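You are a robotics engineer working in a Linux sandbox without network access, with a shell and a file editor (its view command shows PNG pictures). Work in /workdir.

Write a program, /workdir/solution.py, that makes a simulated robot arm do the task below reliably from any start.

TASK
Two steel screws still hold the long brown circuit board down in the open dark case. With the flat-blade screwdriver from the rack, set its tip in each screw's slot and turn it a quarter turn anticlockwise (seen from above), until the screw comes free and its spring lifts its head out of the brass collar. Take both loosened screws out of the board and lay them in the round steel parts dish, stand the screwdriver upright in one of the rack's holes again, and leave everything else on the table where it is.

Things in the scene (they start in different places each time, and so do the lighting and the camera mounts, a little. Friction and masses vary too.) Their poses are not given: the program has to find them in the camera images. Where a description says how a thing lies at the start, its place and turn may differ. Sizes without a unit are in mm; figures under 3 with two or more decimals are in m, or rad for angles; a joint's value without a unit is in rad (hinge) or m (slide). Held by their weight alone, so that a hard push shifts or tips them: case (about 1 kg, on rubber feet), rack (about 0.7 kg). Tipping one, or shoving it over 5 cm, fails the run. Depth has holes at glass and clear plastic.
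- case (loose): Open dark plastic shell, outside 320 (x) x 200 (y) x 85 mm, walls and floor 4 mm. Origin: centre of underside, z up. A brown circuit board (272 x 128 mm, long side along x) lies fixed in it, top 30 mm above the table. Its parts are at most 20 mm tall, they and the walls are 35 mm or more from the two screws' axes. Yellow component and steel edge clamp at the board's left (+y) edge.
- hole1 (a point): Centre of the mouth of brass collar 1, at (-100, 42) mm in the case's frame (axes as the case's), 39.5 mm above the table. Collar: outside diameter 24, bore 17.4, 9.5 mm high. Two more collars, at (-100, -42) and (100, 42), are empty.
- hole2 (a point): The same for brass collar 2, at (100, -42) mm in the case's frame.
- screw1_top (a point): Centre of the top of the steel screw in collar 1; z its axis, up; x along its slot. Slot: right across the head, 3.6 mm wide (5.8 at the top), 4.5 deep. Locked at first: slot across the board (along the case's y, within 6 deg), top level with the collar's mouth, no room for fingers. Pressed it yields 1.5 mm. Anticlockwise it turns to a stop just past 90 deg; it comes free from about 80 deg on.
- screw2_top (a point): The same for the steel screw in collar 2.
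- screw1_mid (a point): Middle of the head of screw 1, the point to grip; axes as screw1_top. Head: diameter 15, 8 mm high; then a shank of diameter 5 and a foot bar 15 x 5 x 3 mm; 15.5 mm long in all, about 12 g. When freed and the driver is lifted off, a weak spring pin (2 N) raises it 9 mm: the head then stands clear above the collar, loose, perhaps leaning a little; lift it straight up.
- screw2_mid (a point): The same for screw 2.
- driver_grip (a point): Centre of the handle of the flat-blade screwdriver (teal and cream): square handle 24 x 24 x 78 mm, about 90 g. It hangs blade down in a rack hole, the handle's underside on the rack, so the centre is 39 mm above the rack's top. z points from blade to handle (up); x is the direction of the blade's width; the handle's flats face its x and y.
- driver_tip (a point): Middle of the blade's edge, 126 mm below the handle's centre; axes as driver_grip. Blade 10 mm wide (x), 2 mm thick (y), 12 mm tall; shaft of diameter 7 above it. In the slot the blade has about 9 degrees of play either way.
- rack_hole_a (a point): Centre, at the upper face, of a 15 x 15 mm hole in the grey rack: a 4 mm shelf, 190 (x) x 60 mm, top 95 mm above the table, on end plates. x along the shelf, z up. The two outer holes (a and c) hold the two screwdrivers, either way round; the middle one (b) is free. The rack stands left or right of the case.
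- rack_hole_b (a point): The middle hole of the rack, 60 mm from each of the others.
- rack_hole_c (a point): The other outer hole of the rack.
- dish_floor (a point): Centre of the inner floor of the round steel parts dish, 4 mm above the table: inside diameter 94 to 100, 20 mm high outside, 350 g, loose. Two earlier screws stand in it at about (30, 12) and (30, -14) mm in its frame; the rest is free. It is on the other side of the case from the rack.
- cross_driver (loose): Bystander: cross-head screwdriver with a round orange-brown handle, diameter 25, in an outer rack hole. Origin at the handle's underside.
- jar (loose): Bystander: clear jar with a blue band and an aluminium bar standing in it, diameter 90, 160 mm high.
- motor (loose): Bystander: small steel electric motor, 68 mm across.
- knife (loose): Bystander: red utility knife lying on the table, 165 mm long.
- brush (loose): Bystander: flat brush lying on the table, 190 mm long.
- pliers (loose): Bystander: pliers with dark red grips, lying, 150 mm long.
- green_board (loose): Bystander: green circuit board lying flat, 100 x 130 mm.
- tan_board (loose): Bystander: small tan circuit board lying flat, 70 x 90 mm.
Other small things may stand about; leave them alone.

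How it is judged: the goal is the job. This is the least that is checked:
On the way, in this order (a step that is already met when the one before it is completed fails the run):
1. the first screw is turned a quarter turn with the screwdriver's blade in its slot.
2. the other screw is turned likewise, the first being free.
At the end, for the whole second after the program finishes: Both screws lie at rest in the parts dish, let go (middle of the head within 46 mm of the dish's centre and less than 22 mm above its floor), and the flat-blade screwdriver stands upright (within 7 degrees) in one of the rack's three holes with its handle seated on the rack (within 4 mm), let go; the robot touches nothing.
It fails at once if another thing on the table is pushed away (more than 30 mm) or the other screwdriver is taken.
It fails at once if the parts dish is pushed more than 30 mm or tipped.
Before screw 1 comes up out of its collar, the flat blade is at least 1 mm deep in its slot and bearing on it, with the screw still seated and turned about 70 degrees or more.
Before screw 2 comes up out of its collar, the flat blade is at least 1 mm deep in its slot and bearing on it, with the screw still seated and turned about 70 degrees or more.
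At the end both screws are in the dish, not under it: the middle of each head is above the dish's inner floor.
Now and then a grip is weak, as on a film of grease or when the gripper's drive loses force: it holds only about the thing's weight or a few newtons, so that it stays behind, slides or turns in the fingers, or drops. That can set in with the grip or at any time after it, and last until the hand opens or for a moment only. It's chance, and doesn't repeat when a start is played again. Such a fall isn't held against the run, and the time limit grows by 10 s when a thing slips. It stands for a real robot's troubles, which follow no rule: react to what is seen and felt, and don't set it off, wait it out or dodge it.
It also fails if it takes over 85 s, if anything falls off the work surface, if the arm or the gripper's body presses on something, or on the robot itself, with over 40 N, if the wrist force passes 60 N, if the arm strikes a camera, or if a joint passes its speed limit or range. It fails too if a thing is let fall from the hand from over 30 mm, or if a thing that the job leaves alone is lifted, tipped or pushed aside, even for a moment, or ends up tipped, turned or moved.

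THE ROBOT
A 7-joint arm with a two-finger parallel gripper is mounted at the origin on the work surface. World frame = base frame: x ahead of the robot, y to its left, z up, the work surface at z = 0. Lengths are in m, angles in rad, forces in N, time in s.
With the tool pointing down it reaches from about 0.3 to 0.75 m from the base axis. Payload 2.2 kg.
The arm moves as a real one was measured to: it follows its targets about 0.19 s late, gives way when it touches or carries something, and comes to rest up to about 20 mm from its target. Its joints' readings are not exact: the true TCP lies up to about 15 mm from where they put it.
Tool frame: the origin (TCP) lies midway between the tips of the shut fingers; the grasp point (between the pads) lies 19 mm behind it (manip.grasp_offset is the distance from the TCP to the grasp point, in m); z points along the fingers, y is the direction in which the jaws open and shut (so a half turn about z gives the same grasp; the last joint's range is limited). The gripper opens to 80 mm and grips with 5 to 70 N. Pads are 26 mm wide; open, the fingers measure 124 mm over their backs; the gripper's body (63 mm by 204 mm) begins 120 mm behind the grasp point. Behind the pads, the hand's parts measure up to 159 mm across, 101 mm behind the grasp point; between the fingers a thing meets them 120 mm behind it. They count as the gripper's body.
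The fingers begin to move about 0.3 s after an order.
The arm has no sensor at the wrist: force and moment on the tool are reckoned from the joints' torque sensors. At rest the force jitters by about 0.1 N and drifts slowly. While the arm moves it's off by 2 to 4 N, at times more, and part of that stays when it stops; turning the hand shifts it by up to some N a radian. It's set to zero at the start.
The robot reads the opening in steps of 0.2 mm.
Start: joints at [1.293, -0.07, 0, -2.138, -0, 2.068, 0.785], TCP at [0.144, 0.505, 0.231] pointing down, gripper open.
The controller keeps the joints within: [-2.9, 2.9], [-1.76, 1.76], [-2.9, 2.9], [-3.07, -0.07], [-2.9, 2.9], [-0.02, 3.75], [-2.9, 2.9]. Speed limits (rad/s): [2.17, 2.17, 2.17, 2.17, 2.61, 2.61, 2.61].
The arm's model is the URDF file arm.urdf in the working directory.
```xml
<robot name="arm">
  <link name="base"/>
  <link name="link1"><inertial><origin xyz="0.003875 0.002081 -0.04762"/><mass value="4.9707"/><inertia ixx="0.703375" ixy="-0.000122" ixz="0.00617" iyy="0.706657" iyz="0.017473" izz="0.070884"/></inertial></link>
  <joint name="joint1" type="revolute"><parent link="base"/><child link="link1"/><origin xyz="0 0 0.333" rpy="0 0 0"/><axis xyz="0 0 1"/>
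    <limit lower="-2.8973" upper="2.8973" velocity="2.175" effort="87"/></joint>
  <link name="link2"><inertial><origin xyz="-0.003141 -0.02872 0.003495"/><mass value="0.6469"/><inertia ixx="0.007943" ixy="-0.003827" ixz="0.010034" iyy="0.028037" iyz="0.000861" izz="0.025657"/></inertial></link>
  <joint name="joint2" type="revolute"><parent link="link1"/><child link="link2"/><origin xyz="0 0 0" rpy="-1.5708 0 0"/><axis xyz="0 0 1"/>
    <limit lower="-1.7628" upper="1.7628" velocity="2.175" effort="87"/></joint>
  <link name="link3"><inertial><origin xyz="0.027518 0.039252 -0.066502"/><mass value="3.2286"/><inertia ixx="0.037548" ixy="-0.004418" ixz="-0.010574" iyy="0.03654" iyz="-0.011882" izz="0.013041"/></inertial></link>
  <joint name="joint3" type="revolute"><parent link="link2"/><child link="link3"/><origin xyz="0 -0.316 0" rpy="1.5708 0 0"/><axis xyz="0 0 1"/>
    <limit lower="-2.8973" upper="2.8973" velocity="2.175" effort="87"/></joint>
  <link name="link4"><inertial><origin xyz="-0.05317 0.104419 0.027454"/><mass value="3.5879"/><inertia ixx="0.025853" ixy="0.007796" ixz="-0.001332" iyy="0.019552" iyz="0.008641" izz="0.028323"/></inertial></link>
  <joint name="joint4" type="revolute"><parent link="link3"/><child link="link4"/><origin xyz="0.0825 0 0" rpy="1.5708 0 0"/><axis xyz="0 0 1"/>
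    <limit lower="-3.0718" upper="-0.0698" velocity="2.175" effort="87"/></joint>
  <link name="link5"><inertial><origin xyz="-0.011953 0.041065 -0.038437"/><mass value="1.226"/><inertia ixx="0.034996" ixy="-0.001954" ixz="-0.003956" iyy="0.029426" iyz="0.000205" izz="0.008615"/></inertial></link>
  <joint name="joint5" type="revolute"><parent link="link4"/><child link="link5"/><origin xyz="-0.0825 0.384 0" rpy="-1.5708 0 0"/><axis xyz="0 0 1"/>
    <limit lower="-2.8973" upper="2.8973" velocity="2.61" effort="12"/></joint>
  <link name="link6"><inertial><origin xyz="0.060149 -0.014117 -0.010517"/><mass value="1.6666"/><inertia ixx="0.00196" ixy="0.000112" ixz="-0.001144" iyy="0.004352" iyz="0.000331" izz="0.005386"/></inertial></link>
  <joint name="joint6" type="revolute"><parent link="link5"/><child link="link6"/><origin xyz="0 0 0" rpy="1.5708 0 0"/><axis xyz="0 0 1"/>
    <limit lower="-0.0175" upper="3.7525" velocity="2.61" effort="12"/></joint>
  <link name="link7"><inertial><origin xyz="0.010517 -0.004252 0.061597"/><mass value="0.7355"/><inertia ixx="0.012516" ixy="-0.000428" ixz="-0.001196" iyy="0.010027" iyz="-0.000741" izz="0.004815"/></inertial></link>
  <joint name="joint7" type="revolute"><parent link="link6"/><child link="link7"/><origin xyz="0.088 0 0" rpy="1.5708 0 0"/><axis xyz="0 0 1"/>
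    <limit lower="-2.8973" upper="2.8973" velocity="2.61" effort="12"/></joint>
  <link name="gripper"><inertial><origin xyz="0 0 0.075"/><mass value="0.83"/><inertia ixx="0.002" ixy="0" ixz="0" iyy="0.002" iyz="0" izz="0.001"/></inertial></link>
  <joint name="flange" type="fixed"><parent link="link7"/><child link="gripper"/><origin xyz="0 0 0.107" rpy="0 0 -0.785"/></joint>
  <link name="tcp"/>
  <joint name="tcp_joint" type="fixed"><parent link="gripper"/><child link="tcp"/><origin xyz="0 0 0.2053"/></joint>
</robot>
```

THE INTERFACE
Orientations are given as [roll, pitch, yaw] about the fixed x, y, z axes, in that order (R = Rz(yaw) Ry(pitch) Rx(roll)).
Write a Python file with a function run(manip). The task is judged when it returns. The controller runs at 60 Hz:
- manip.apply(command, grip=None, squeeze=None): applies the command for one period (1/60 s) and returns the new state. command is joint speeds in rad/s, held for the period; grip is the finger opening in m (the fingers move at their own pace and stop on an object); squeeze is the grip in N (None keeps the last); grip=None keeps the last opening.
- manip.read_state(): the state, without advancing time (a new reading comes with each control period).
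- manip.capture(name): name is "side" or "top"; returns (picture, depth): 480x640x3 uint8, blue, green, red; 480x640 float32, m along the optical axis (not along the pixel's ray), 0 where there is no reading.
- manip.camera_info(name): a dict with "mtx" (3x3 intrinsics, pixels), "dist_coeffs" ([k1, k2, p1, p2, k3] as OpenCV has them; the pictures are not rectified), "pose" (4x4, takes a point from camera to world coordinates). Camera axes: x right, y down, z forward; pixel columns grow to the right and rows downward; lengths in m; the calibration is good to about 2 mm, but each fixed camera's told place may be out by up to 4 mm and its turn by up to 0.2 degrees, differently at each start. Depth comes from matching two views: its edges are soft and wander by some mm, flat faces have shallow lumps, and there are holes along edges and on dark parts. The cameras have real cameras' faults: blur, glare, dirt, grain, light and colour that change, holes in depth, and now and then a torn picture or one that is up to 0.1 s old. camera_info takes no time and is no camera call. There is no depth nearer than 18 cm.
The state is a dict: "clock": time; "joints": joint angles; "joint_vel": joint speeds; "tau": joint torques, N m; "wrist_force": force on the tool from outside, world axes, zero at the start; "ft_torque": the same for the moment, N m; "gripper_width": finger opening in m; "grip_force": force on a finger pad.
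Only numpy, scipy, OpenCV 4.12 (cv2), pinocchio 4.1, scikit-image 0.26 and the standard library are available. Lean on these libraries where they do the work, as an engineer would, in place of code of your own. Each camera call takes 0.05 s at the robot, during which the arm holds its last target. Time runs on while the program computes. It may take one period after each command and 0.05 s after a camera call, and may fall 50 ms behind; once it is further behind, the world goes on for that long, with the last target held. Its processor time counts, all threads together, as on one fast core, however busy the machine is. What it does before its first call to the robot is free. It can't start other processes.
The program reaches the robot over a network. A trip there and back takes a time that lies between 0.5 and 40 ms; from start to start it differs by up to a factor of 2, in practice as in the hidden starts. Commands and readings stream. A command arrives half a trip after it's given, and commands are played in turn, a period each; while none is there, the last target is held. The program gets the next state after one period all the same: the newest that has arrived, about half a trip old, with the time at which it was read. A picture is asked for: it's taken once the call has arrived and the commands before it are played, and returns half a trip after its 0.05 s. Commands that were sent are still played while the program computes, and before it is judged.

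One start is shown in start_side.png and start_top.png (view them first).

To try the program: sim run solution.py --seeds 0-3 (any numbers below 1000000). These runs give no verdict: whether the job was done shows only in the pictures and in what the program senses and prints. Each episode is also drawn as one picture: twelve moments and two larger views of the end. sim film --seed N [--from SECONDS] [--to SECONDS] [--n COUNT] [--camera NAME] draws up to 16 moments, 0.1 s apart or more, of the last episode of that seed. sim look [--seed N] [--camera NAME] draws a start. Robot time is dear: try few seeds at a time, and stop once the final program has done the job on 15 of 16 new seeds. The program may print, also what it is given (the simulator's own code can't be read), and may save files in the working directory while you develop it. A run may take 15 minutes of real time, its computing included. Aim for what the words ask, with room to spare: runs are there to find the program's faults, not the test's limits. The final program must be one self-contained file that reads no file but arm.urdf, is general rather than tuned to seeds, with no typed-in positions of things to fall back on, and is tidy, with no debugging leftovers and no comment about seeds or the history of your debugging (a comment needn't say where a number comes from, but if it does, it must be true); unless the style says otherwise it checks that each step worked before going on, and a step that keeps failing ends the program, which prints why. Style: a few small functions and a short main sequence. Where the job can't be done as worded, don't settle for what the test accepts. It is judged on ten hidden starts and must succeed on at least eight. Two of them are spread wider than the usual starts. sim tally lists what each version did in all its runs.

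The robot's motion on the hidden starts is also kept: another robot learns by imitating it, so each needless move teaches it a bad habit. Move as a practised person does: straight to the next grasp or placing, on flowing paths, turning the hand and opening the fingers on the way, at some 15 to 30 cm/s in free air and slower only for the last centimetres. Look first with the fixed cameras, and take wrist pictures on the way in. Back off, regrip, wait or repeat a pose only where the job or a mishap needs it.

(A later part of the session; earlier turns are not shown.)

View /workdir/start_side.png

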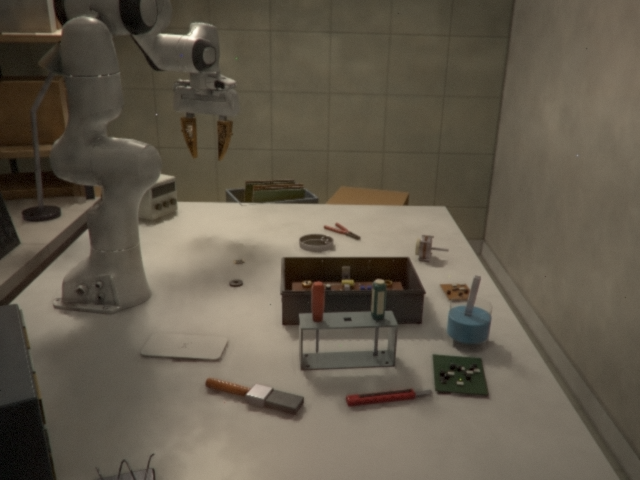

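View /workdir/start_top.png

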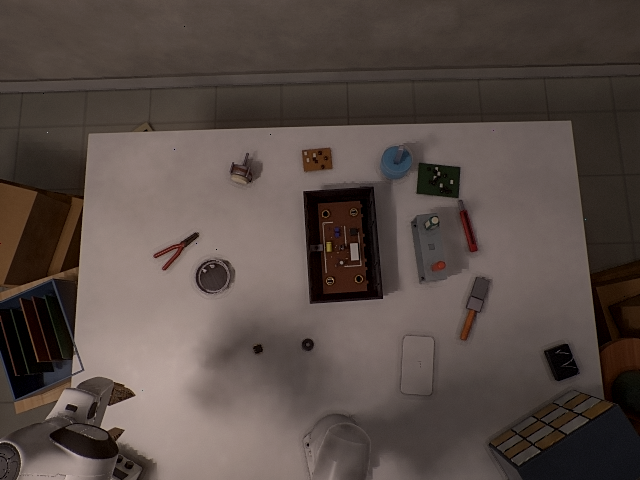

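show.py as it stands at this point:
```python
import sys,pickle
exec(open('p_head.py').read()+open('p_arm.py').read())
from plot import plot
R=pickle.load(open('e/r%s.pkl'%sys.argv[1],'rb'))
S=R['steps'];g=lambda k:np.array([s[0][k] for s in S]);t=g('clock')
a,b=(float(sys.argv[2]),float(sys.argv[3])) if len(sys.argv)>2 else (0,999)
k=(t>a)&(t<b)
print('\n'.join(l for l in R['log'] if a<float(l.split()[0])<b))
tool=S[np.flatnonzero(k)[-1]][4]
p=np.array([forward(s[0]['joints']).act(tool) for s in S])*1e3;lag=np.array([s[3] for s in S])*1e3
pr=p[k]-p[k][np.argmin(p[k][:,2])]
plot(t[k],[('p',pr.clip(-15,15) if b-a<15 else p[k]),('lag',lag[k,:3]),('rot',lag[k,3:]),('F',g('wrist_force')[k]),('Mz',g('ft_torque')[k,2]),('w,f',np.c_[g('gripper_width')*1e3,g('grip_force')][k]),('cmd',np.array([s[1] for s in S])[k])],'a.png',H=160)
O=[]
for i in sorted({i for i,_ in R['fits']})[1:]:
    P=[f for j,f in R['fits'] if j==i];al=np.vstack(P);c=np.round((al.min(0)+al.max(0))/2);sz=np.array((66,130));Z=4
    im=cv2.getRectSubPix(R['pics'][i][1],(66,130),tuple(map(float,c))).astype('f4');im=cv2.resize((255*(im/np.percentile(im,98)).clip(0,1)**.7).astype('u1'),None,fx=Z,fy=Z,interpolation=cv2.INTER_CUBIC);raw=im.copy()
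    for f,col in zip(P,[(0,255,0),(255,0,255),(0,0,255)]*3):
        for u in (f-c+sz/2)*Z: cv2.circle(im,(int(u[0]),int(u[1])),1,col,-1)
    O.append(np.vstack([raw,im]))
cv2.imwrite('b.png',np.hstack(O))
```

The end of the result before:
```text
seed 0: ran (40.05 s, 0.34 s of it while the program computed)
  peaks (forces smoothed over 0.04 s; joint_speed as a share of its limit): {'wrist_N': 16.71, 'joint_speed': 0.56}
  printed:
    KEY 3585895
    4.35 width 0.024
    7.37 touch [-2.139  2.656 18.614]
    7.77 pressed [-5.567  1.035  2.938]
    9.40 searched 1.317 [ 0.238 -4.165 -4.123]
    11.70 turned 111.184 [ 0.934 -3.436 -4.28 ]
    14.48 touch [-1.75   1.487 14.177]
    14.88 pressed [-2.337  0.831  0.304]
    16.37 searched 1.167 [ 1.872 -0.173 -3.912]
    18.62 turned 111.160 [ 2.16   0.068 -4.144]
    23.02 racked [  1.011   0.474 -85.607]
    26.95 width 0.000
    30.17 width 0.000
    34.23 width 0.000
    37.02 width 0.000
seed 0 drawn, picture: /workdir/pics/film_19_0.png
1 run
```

```bash
cd /workdir; python show.py 3585895 0 20
```

View /workdir/a.png

View /workdir/b.png

View /workdir/pics/film_19_0.png

```text
0.57 scene [0.498 0.093 0.   ] -0.195 [ 0.458  0.323 -0.   ] -0.132 [0.398 0.331 0.095] [ 0.538 -0.2    0.004]
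0.57 see 6 [-0.25   1.625] 9.097993
0.57 upd [-0.25   1.625] [1.714 1.751] 0.882
0.57 see 3 [-0.5   -0.375] 8.800728
0.57 upd [-0.5   -0.375] [0.588 0.929] 0.886
0.68 see 6 [-2.125  0.125] 6.4083424
0.68 upd [-2.125  0.125] [1.657 1.554] 1.646
2.52 see 4 [0.125 1.125] 5.99159
2.52 upd [0.125 1.125] [0.636 0.861] 1.906
4.35 width 0.024
4.35 upd [-0.354  0.112  0.235] [ 2.382 10.604 10.146] 0.031
4.35 upd [0.113] [2.645] 0.002
7.15 see 3 [ 0.375 -0.25 ] 7.1574917
7.15 upd [ 0.375 -0.25 ] [0.628 0.755] 0.415
7.15 see 5 [ 0.   -1.75] 8.018269
7.15 upd [ 0.   -1.75] [1.141 0.844] 5.013
7.15 see 3 [-1.25  -1.375] 7.5760055
7.15 upd [-1.25  -1.375] [0.634 3.024] 4.059
7.15 x [  4.426   4.633   3.94   -0.922   3.764  -0.284  -0.008  -0.972   0.075  -0.202   0.346  -1.8    -0.788  -0.786   0.596   0.778  -2.144  -0.012 -12.122  -1.807]
7.37 touch [-2.139  2.656 18.614]
7.77 pressed [-5.567  1.035  2.938]
9.40 searched 1.317 [ 0.238 -4.165 -4.123]
11.70 turned 111.184 [ 0.934 -3.436 -4.28 ]
11.70 upd [-0.934  3.436 -1.72 ] [2.088 1.558 0.892] 8.344
14.18 see 3 [0.125 0.25 ] 10.430468
14.18 upd [0.125 0.25 ] [0.501 0.787] 0.171
14.18 see 3 [-0.5   -3.875] 8.712935
14.18 upd [-0.5   -3.875] [0.504 0.728] 29.051
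14.18 see 3 [-1.  -0.5] 6.1454177
14.18 upd [-1.  -0.5] [0.602 3.026] 2.778
14.18 x [  6.325   2.606   4.145  -4.868   6.897  -3.021  -0.016   1.491   1.624  -0.401   0.486  -1.367  -0.477  -0.613   0.51    0.887  -2.668  -0.005 -12.774   2.5  ]
14.48 touch [-1.75   1.487 14.177]
14.88 pressed [-2.337  0.831  0.304]
16.37 searched 1.167 [ 1.872 -0.173 -3.912]
18.62 turned 111.160 [ 2.16   0.068 -4.144]
18.62 upd [-2.16  -0.068 -1.856] [1.831 1.738 0.857] 5.993
```

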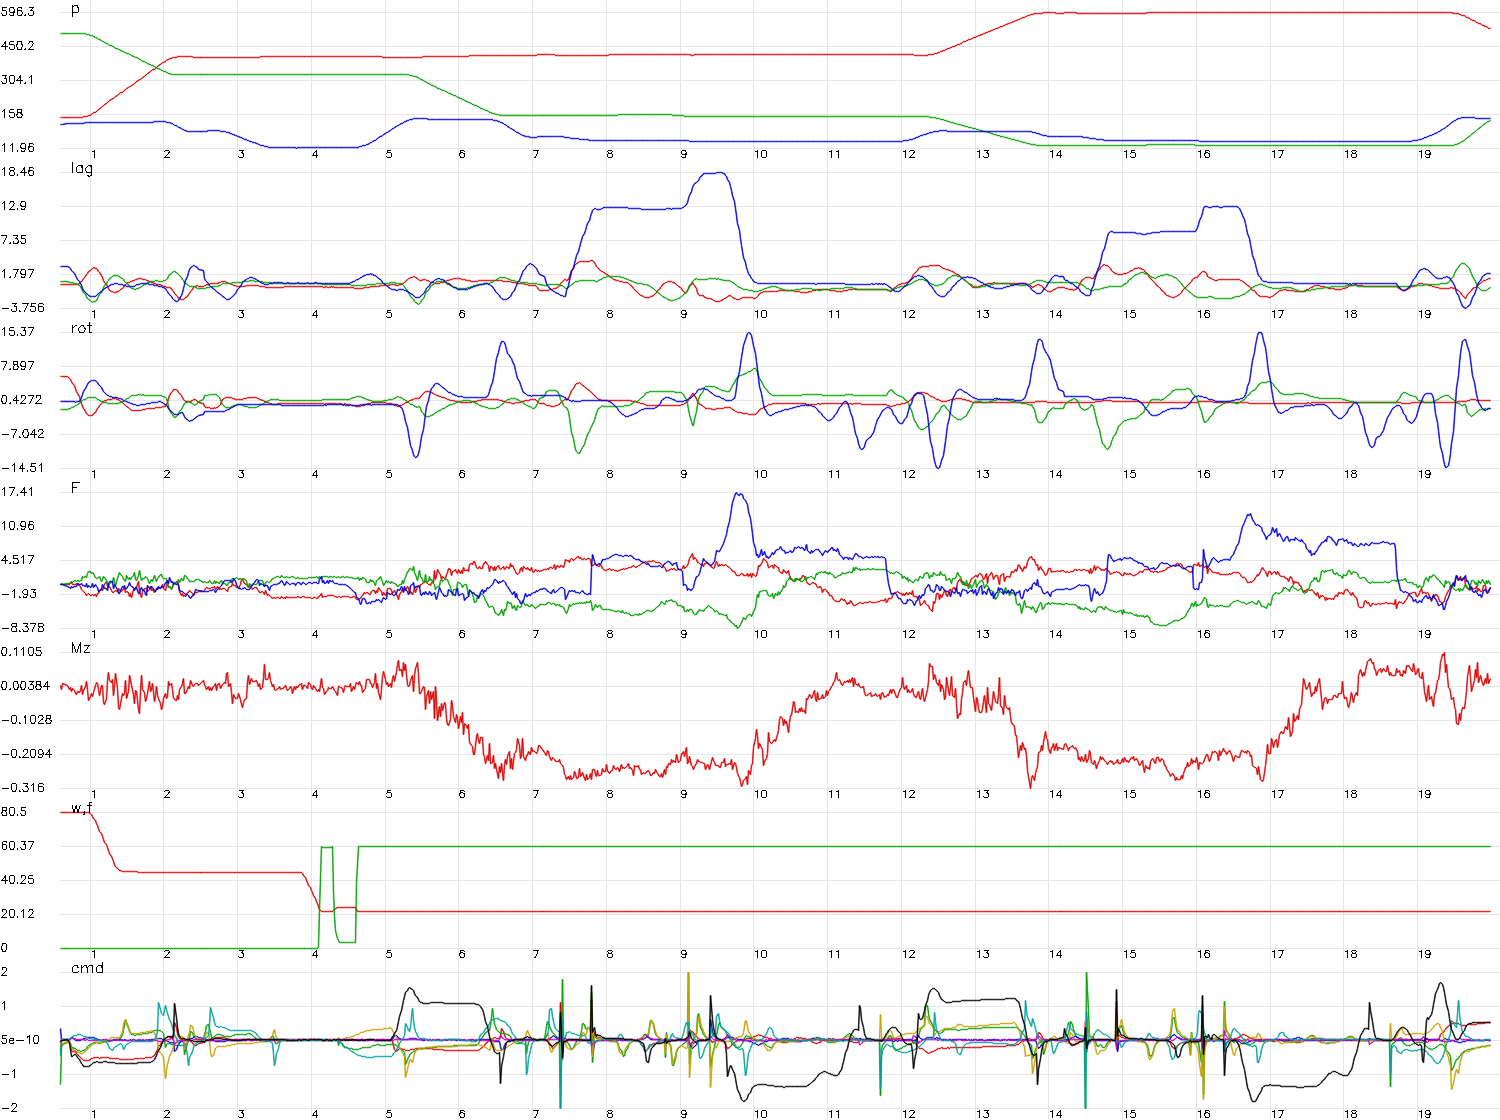

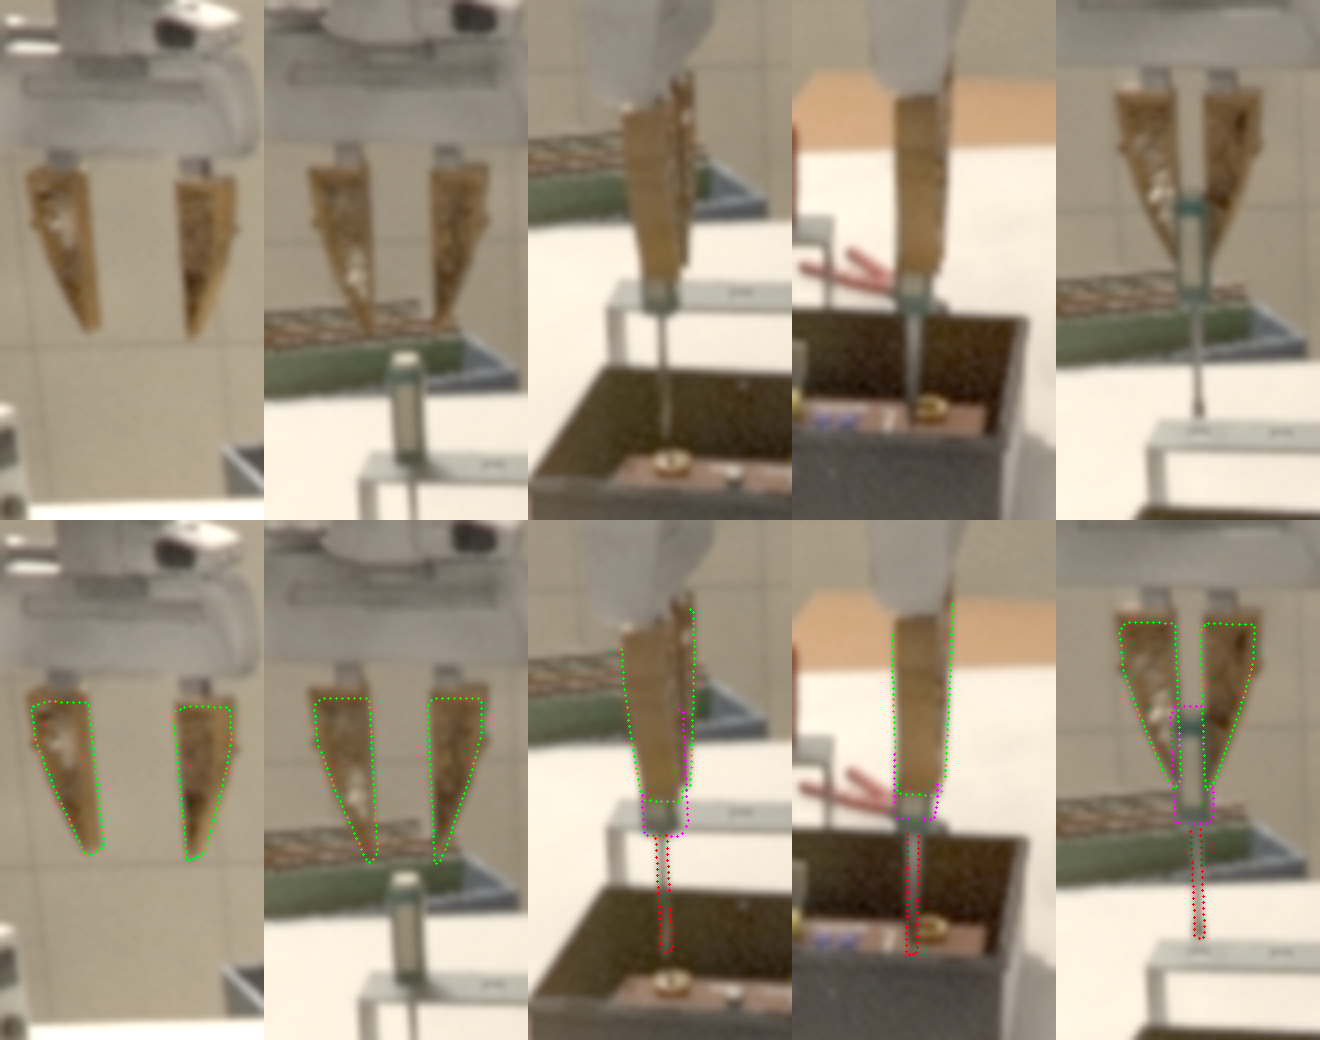

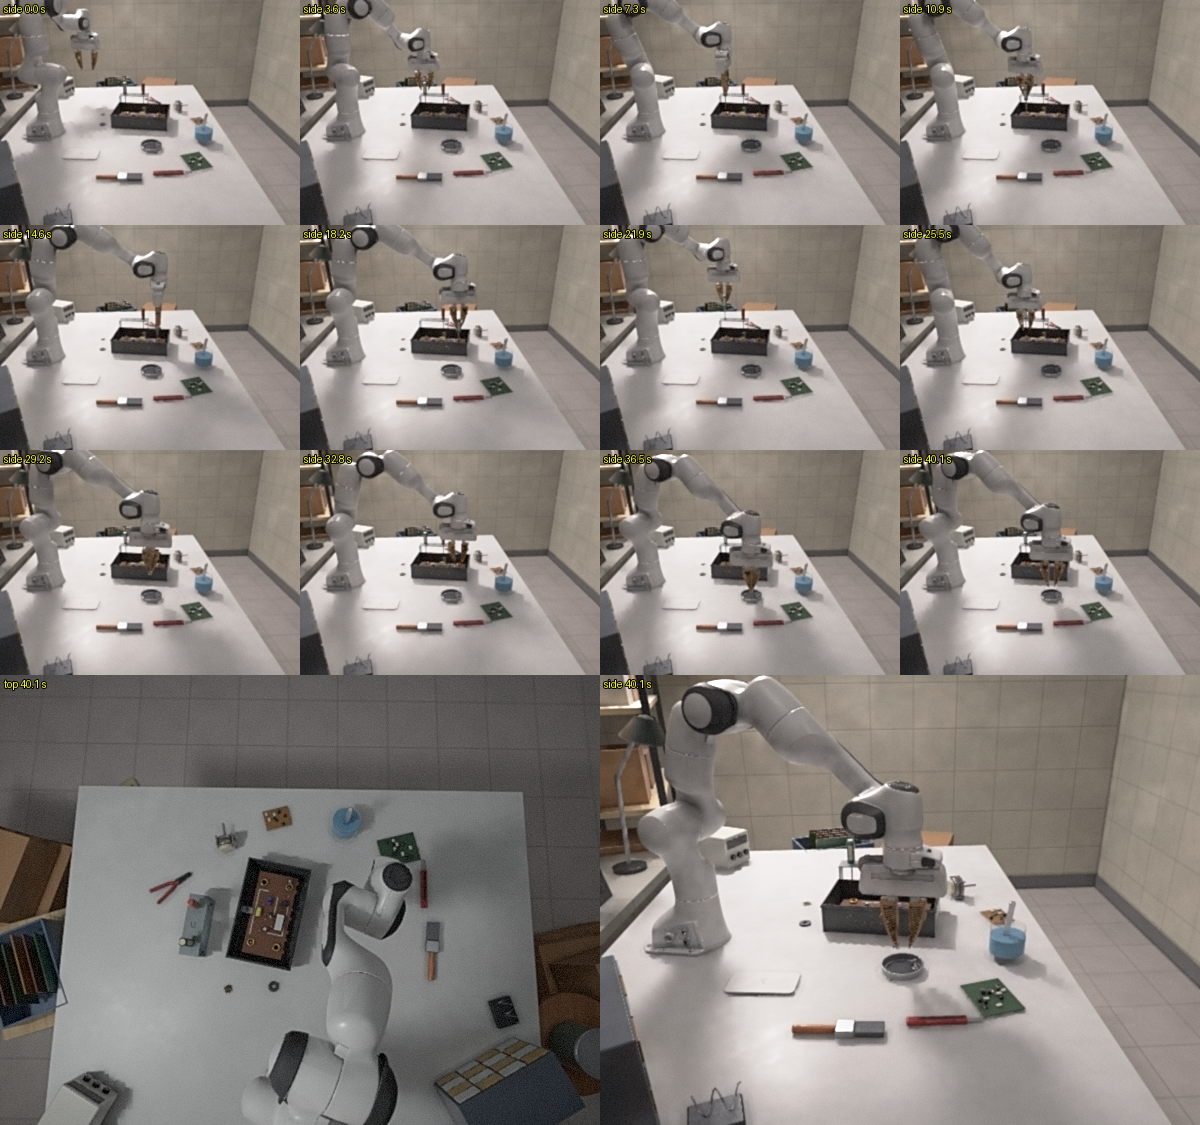

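```bash
cd /workdir; cat > pv.py <<'E'
import sys,pickle,cv2,numpy as np
R=pickle.load(open('e/r%s.pkl'%sys.argv[1],'rb'));n=sys.argv[2];c=tuple(map(float,sys.argv[3:5]));sz=tuple(map(int,sys.argv[5:7]));Z=int(sys.argv[7])
O=[]
for p in R['pics'][2:]:
    if p[0]==n:
        im=cv2.getRectSubPix(p[1],sz,c).astype('f4');im=cv2.resize((255*(im/np.percentile(im,98)).clip(0,1)**.7).astype('u1'),None,fx=Z,fy=Z,interpolation=cv2.INTER_CUBIC);cv2.putText(im,'%.1f'%p[3]['clock'],(5,20),0,.6,(0,0,255));O.append(im)
O=O[-8:];w=max(1,1700//O[0].shape[1]);O+=[O[0]*0]*(-len(O)%w if len(O)>w else 0)
cv2.imwrite(sys.argv[8],np.vstack([np.hstack(O[i:i+w]) for i in range(0,len(O),w)]))
E
python pv.py 3585895 side 315 235 130 70 6 b.png;python pv.py 3585895 top 297 255 70 110 8 c.png; python show.py 3585895 19 40
```

View /workdir/c.png

```bash
cd /workdir; python pv.py 3585895 side 315 235 130 70 6 b.png
```

View /workdir/b.png

```text
21.30 see 3 [-0.5  0.5] 6.218869
21.30 upd [-0.5  0.5] [0.392 0.663] 2.209
21.30 see 3 [-0.25  -0.125] 4.987491
21.30 upd [-0.25  -0.125] [0.387 0.68 ] 0.453
21.30 see 3 [0.    0.625] 7.8121443
21.30 upd [0.    0.625] [0.538 3.012] 0.043
23.02 racked [  1.011   0.474 -85.607]
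26.95 width 0.000
30.17 width 0.000
34.23 width 0.000
37.02 width 0.000
```

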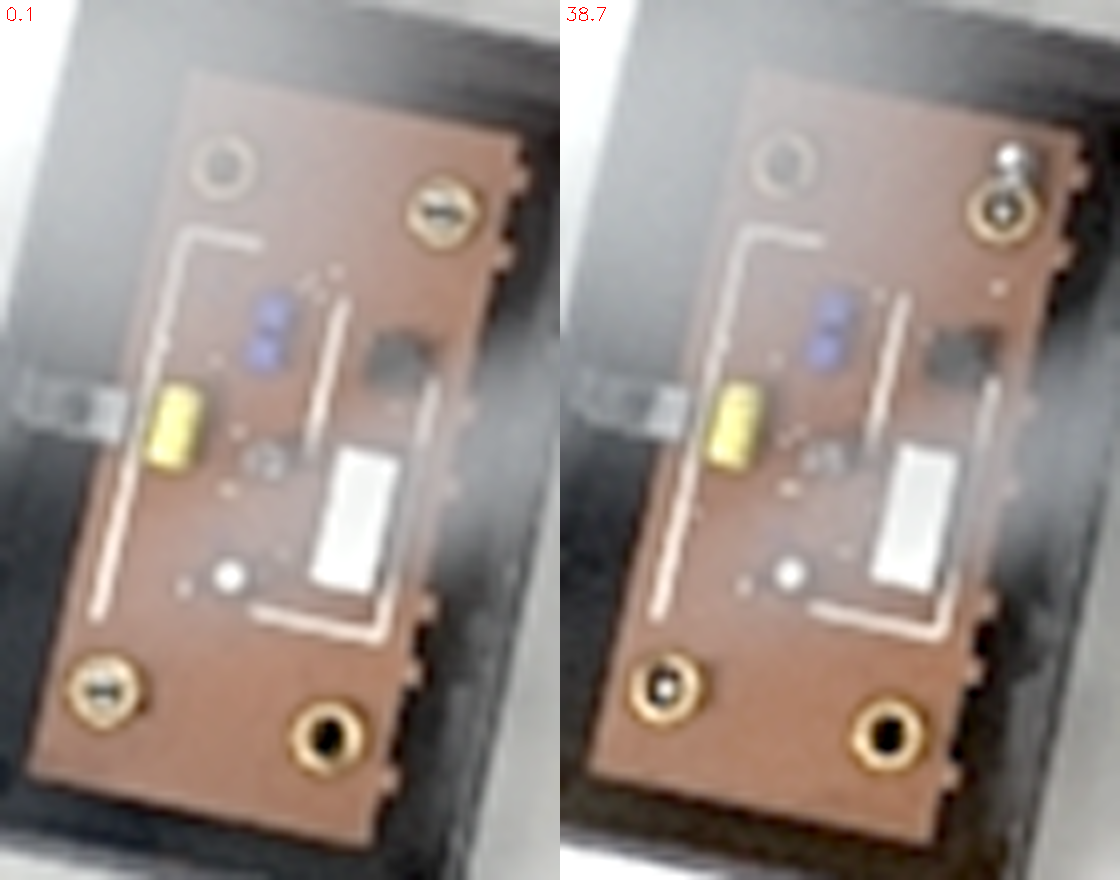

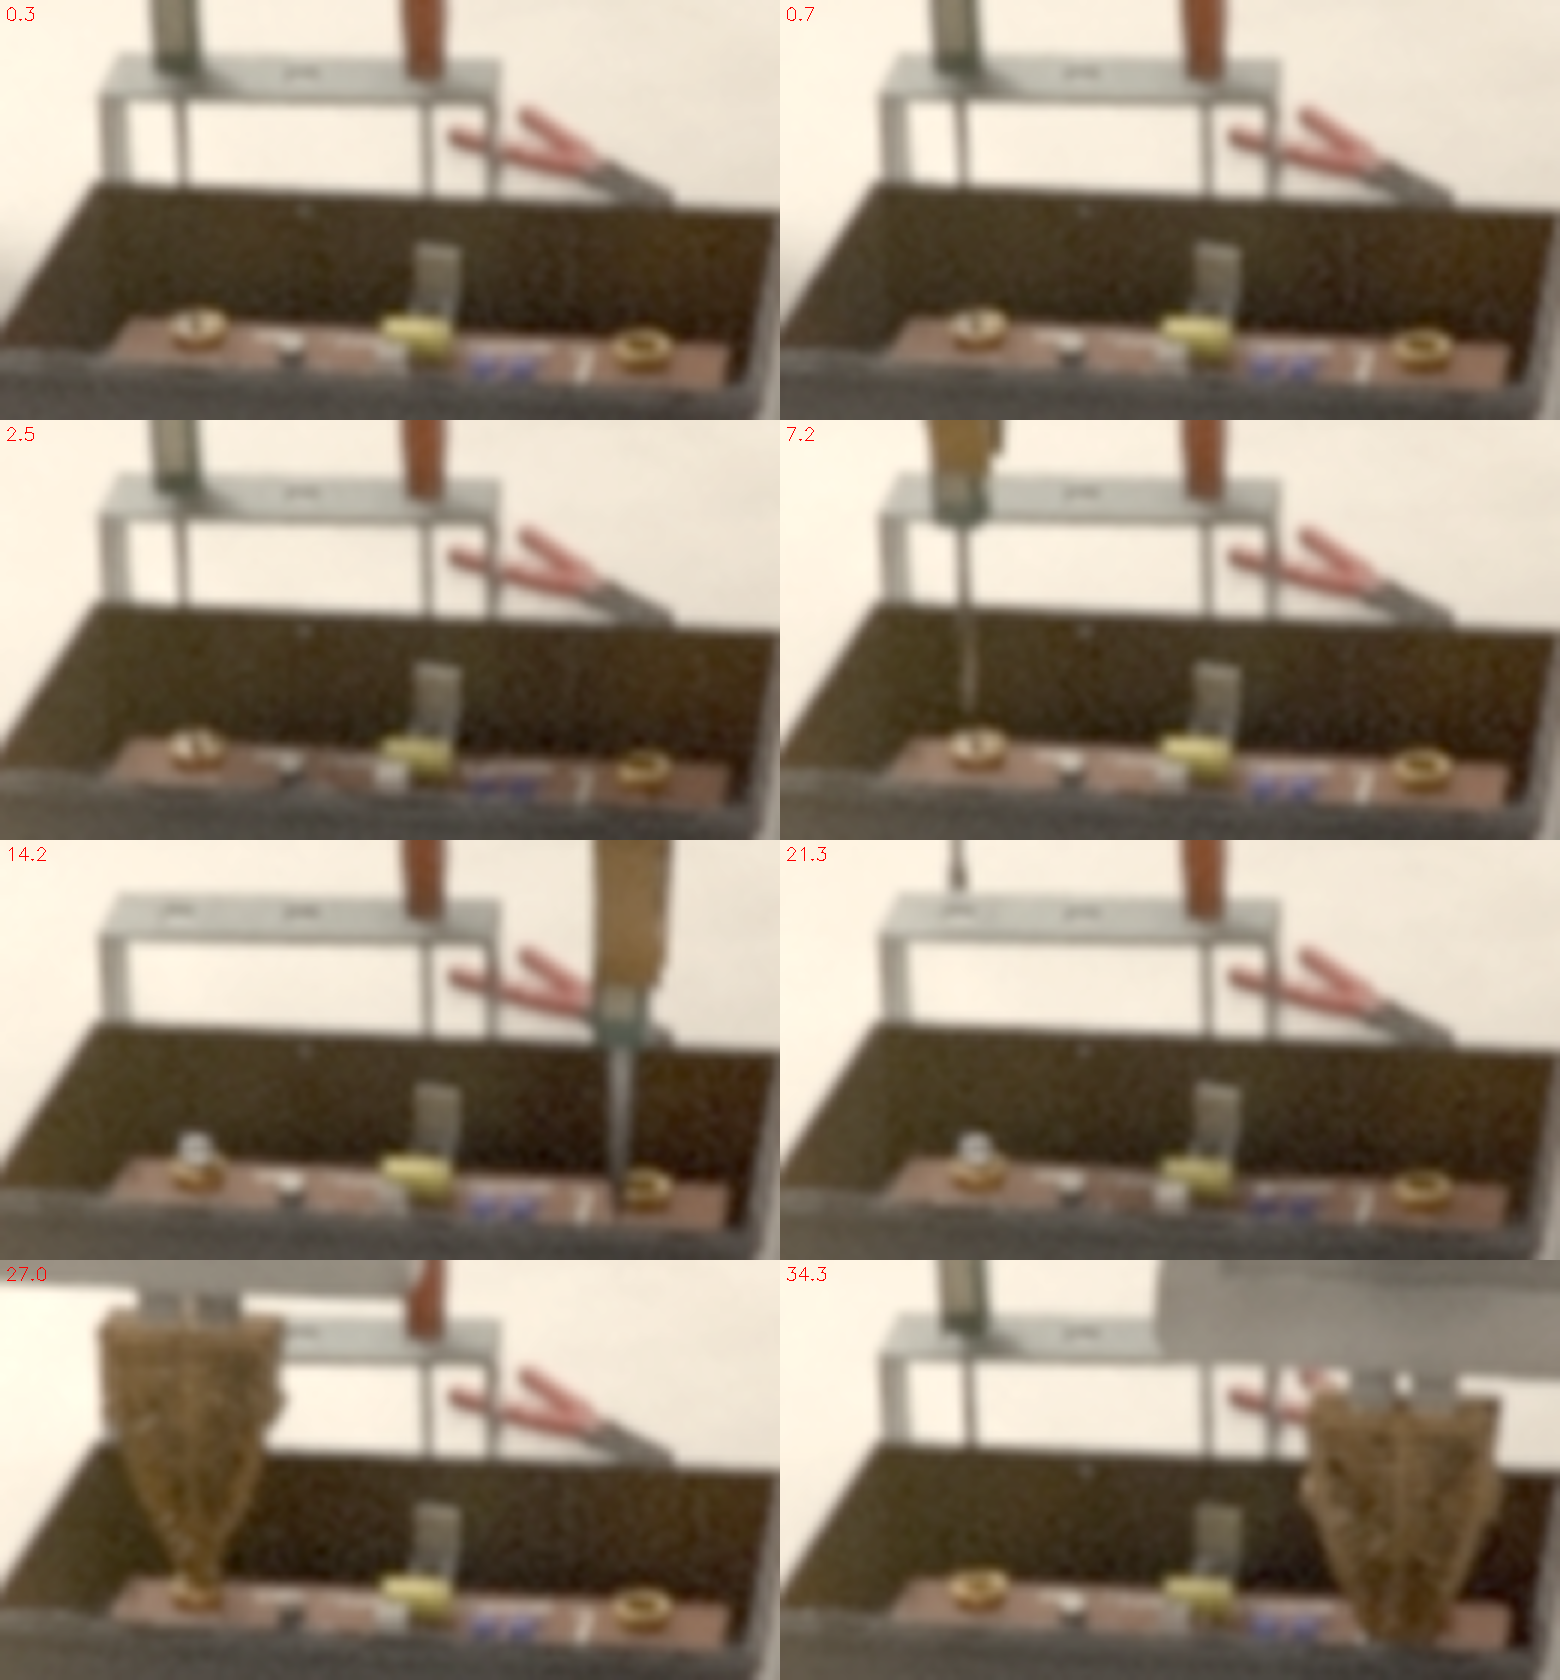

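```bash
cd /workdir; python - <<'E'
import pickle,numpy as np
np.set_printoptions(precision=1,suppress=True)
R=pickle.load(open('e/r3585895.pkl','rb'))
for s in R['steps']:
    t=s[0]['clock']
    if 26.3<t<27.0 or 33.7<t<34.2: print('%.2f %.1f %.1f'%(t,s[0]['gripper_width']*1e3,s[0]['grip_force']),s[0]['wrist_force'],s[3][:3]*1e3)
E
sim film --seed 0 --from 26.2 --to 27.1 --n 8
```

```text
26.32 34.0 0.0 [-0.8  0.1  1.3] [ 0.3 -0.1  0.1]
26.33 34.0 0.0 [-0.8  0.1  1.4] [ 0.3 -0.1  0.1]
26.35 34.0 0.0 [-0.8  0.1  1.2] [ 0.3 -0.1  0.1]
26.37 34.0 0.0 [-0.8 -0.   1.2] [ 0.3 -0.1  0.1]
26.38 34.0 0.0 [-1.  -0.   1.1] [ 0.3 -0.1  0.1]
26.40 34.0 0.0 [-0.9  0.1  1.3] [ 0.2 -0.1  0.1]
26.42 34.0 0.0 [-0.9 -0.   1.2] [ 0.3 -0.1  0.1]
26.43 34.0 0.0 [-0.9 -0.1  1.2] [ 0.3 -0.   0.1]
26.45 34.0 0.0 [-0.9 -0.   1.2] [ 0.3 -0.1  0.1]
26.47 33.7 0.0 [-0.7 -0.   1.3] [ 0.2 -0.1  0.1]
26.48 32.9 0.0 [-0.9 -0.1  1.3] [ 0.2 -0.1  0.1]
26.50 31.8 0.0 [-1.  -0.1  1.3] [ 0.3 -0.1  0.1]
26.52 30.6 0.0 [-0.9 -0.   1.3] [ 0.3 -0.1  0.1]
26.53 29.3 0.0 [-0.8 -0.   1.3] [ 0.3 -0.1  0.1]
26.55 27.8 0.0 [-0.9 -0.1  1.2] [ 0.3 -0.1  0.1]
26.57 26.4 0.0 [-1.  -0.1  1.2] [ 0.3 -0.   0.1]
26.58 24.8 0.0 [-1.  -0.1  1.2] [ 0.3 -0.1  0.1]
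26.60 23.1 0.0 [-0.9 -0.1  1.1] [ 0.3 -0.1  0.1]
26.62 21.5 0.0 [-1.  -0.1  1.1] [ 0.3 -0.1  0.1]
26.63 20.0 0.0 [-1.  -0.1  1. ] [ 0.3 -0.1  0.1]
26.65 18.3 0.0 [-1.  -0.2  1.1] [ 0.3 -0.1  0.1]
26.67 16.7 0.0 [-1.  -0.1  1.2] [ 0.3 -0.1  0.1]
26.68 15.0 0.1 [-1.1 -0.   1.2] [ 0.3 -0.1  0.1]
26.70 13.3 0.9 [-1.1  0.1  1.1] [ 0.3 -0.1  0.1]
26.72 11.7 3.1 [-1.2  0.2  1.2] [ 0.3 -0.1  0.1]
26.73 10.1 7.0 [-1.2  0.3  1.3] [ 0.3 -0.1  0.1]
26.75 8.4 12.0 [-1.1  0.4  1.3] [ 0.3 -0.1  0.1]
26.77 6.9 16.8 [-1.3  0.7  1.9] [ 0.3 -0.1  0.1]
26.78 5.3 17.4 [-2.   1.4  3.2] [ 0.2 -0.1  0.1]
26.80 3.9 15.8 [-3.8  1.4  4.2] [ 0.3 -0.1  0.1]
26.82 2.8 15.0 [-3.2  0.8  3.1] [ 0.3 -0.1  0.1]
26.83 2.0 16.3 [-2.4  0.5  3.3] [ 0.3 -0.1  0.1]
26.85 1.6 14.6 [-2.8 -0.1  3.6] [ 0.3 -0.1  0.1]
26.87 1.2 14.8 [-1.5 -0.1  2.7] [ 0.3 -0.1  0.1]
26.88 0.9 15.1 [-1.4  0.4  2.4] [ 0.2 -0.2  0. ]
26.90 0.8 15.2 [-1.9  0.4  2.5] [ 0.1 -0.2 -0. ]
26.92 0.6 15.4 [-1.6  0.3  2.5] [-0.  -0.3 -0.1]
26.93 0.5 15.5 [-1.5  0.2  2.3] [-0.1 -0.3 -0.2]
26.95 0.5 15.4 [-1.8  0.3  2.4] [-0.2 -0.3 -0.3]
33.72 34.0 6.3 [-2.   1.6  4.6] [ 0.9 -0.  -2.8]
33.73 34.0 6.3 [-2.2  1.6  4.6] [ 0.9 -0.  -2.8]
33.75 33.7 6.4 [-2.7  1.7  5.1] [ 0.9 -0.  -2.7]
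33.77 32.9 6.5 [-3.7  1.9  6.3] [ 0.9 -0.  -2.7]
33.78 31.8 6.7 [-4.9  2.1  7.7] [ 0.9  0.  -2.7]
33.80 30.7 6.9 [-5.3  2.1  9.5] [ 0.9 -0.  -2.7]
33.82 29.3 7.1 [-5.9  2.2 10.6] [ 0.9 -0.  -2.7]
33.83 27.9 7.2 [-5.7  2.1 12.2] [ 0.9 -0.1 -2.8]
33.85 26.4 7.3 [-6.1  1.8 12.3] [ 0.8 -0.1 -2.8]
33.87 24.8 7.2 [-5.2  1.8 12.6] [ 0.8 -0.2 -2.9]
33.88 23.2 6.9 [-4.2  1.4 11.4] [ 0.7 -0.2 -3.1]
33.90 21.5 6.6 [-3.8  1.  10.6] [ 0.6 -0.3 -3.3]
33.92 20.0 6.3 [-3.2  0.8  9.2] [ 0.4 -0.3 -3.6]
33.93 18.3 5.9 [-1.6  0.2  6.7] [ 0.1 -0.3 -3.9]
33.95 16.7 6.0 [-0.9  0.1  5.3] [-0.2 -0.3 -4.1]
33.97 15.0 6.2 [-2.1  0.2  5.2] [-0.7 -0.3 -4.3]
33.98 13.4 6.9 [-4.2  0.5  5.8] [-1.1 -0.3 -4.4]
34.00 11.7 7.9 [-5.4  1.   6.4] [-1.1 -0.3 -4.4]
34.02 10.1 9.1 [-6.5  1.4  7.9] [-1.1 -0.4 -4.4]
34.03 8.4 10.7 [-7.6  1.2  9.3] [-1.  -0.3 -4.3]
34.05 6.9 12.3 [-7.5  1.3 10.2] [-0.7 -0.3 -4.1]
34.07 5.1 14.2 [-8.5  1.7 11.3] [-0.5 -0.3 -4. ]
34.08 3.7 15.2 [-9.   2.  12.3] [-0.2 -0.3 -3.8]
34.10 2.8 15.6 [-8.8  1.8 12.8] [ 0.1 -0.3 -3.6]
34.12 2.0 14.0 [-10.2   1.2  14.1] [ 0.5 -0.3 -3.4]
34.13 1.4 12.1 [-10.6   1.9  14.9] [ 0.9 -0.4 -3.3]
34.15 1.1 12.7 [-9.7  2.  14. ] [ 1.4 -0.4 -3.1]
34.17 0.8 13.0 [-9.5  2.  13. ] [ 1.9 -0.4 -3.1]
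34.18 0.6 12.9 [-9.2  2.1 11.8] [ 2.  -0.4 -3.2]
picture: /workdir/pics/part_0_0.png
```

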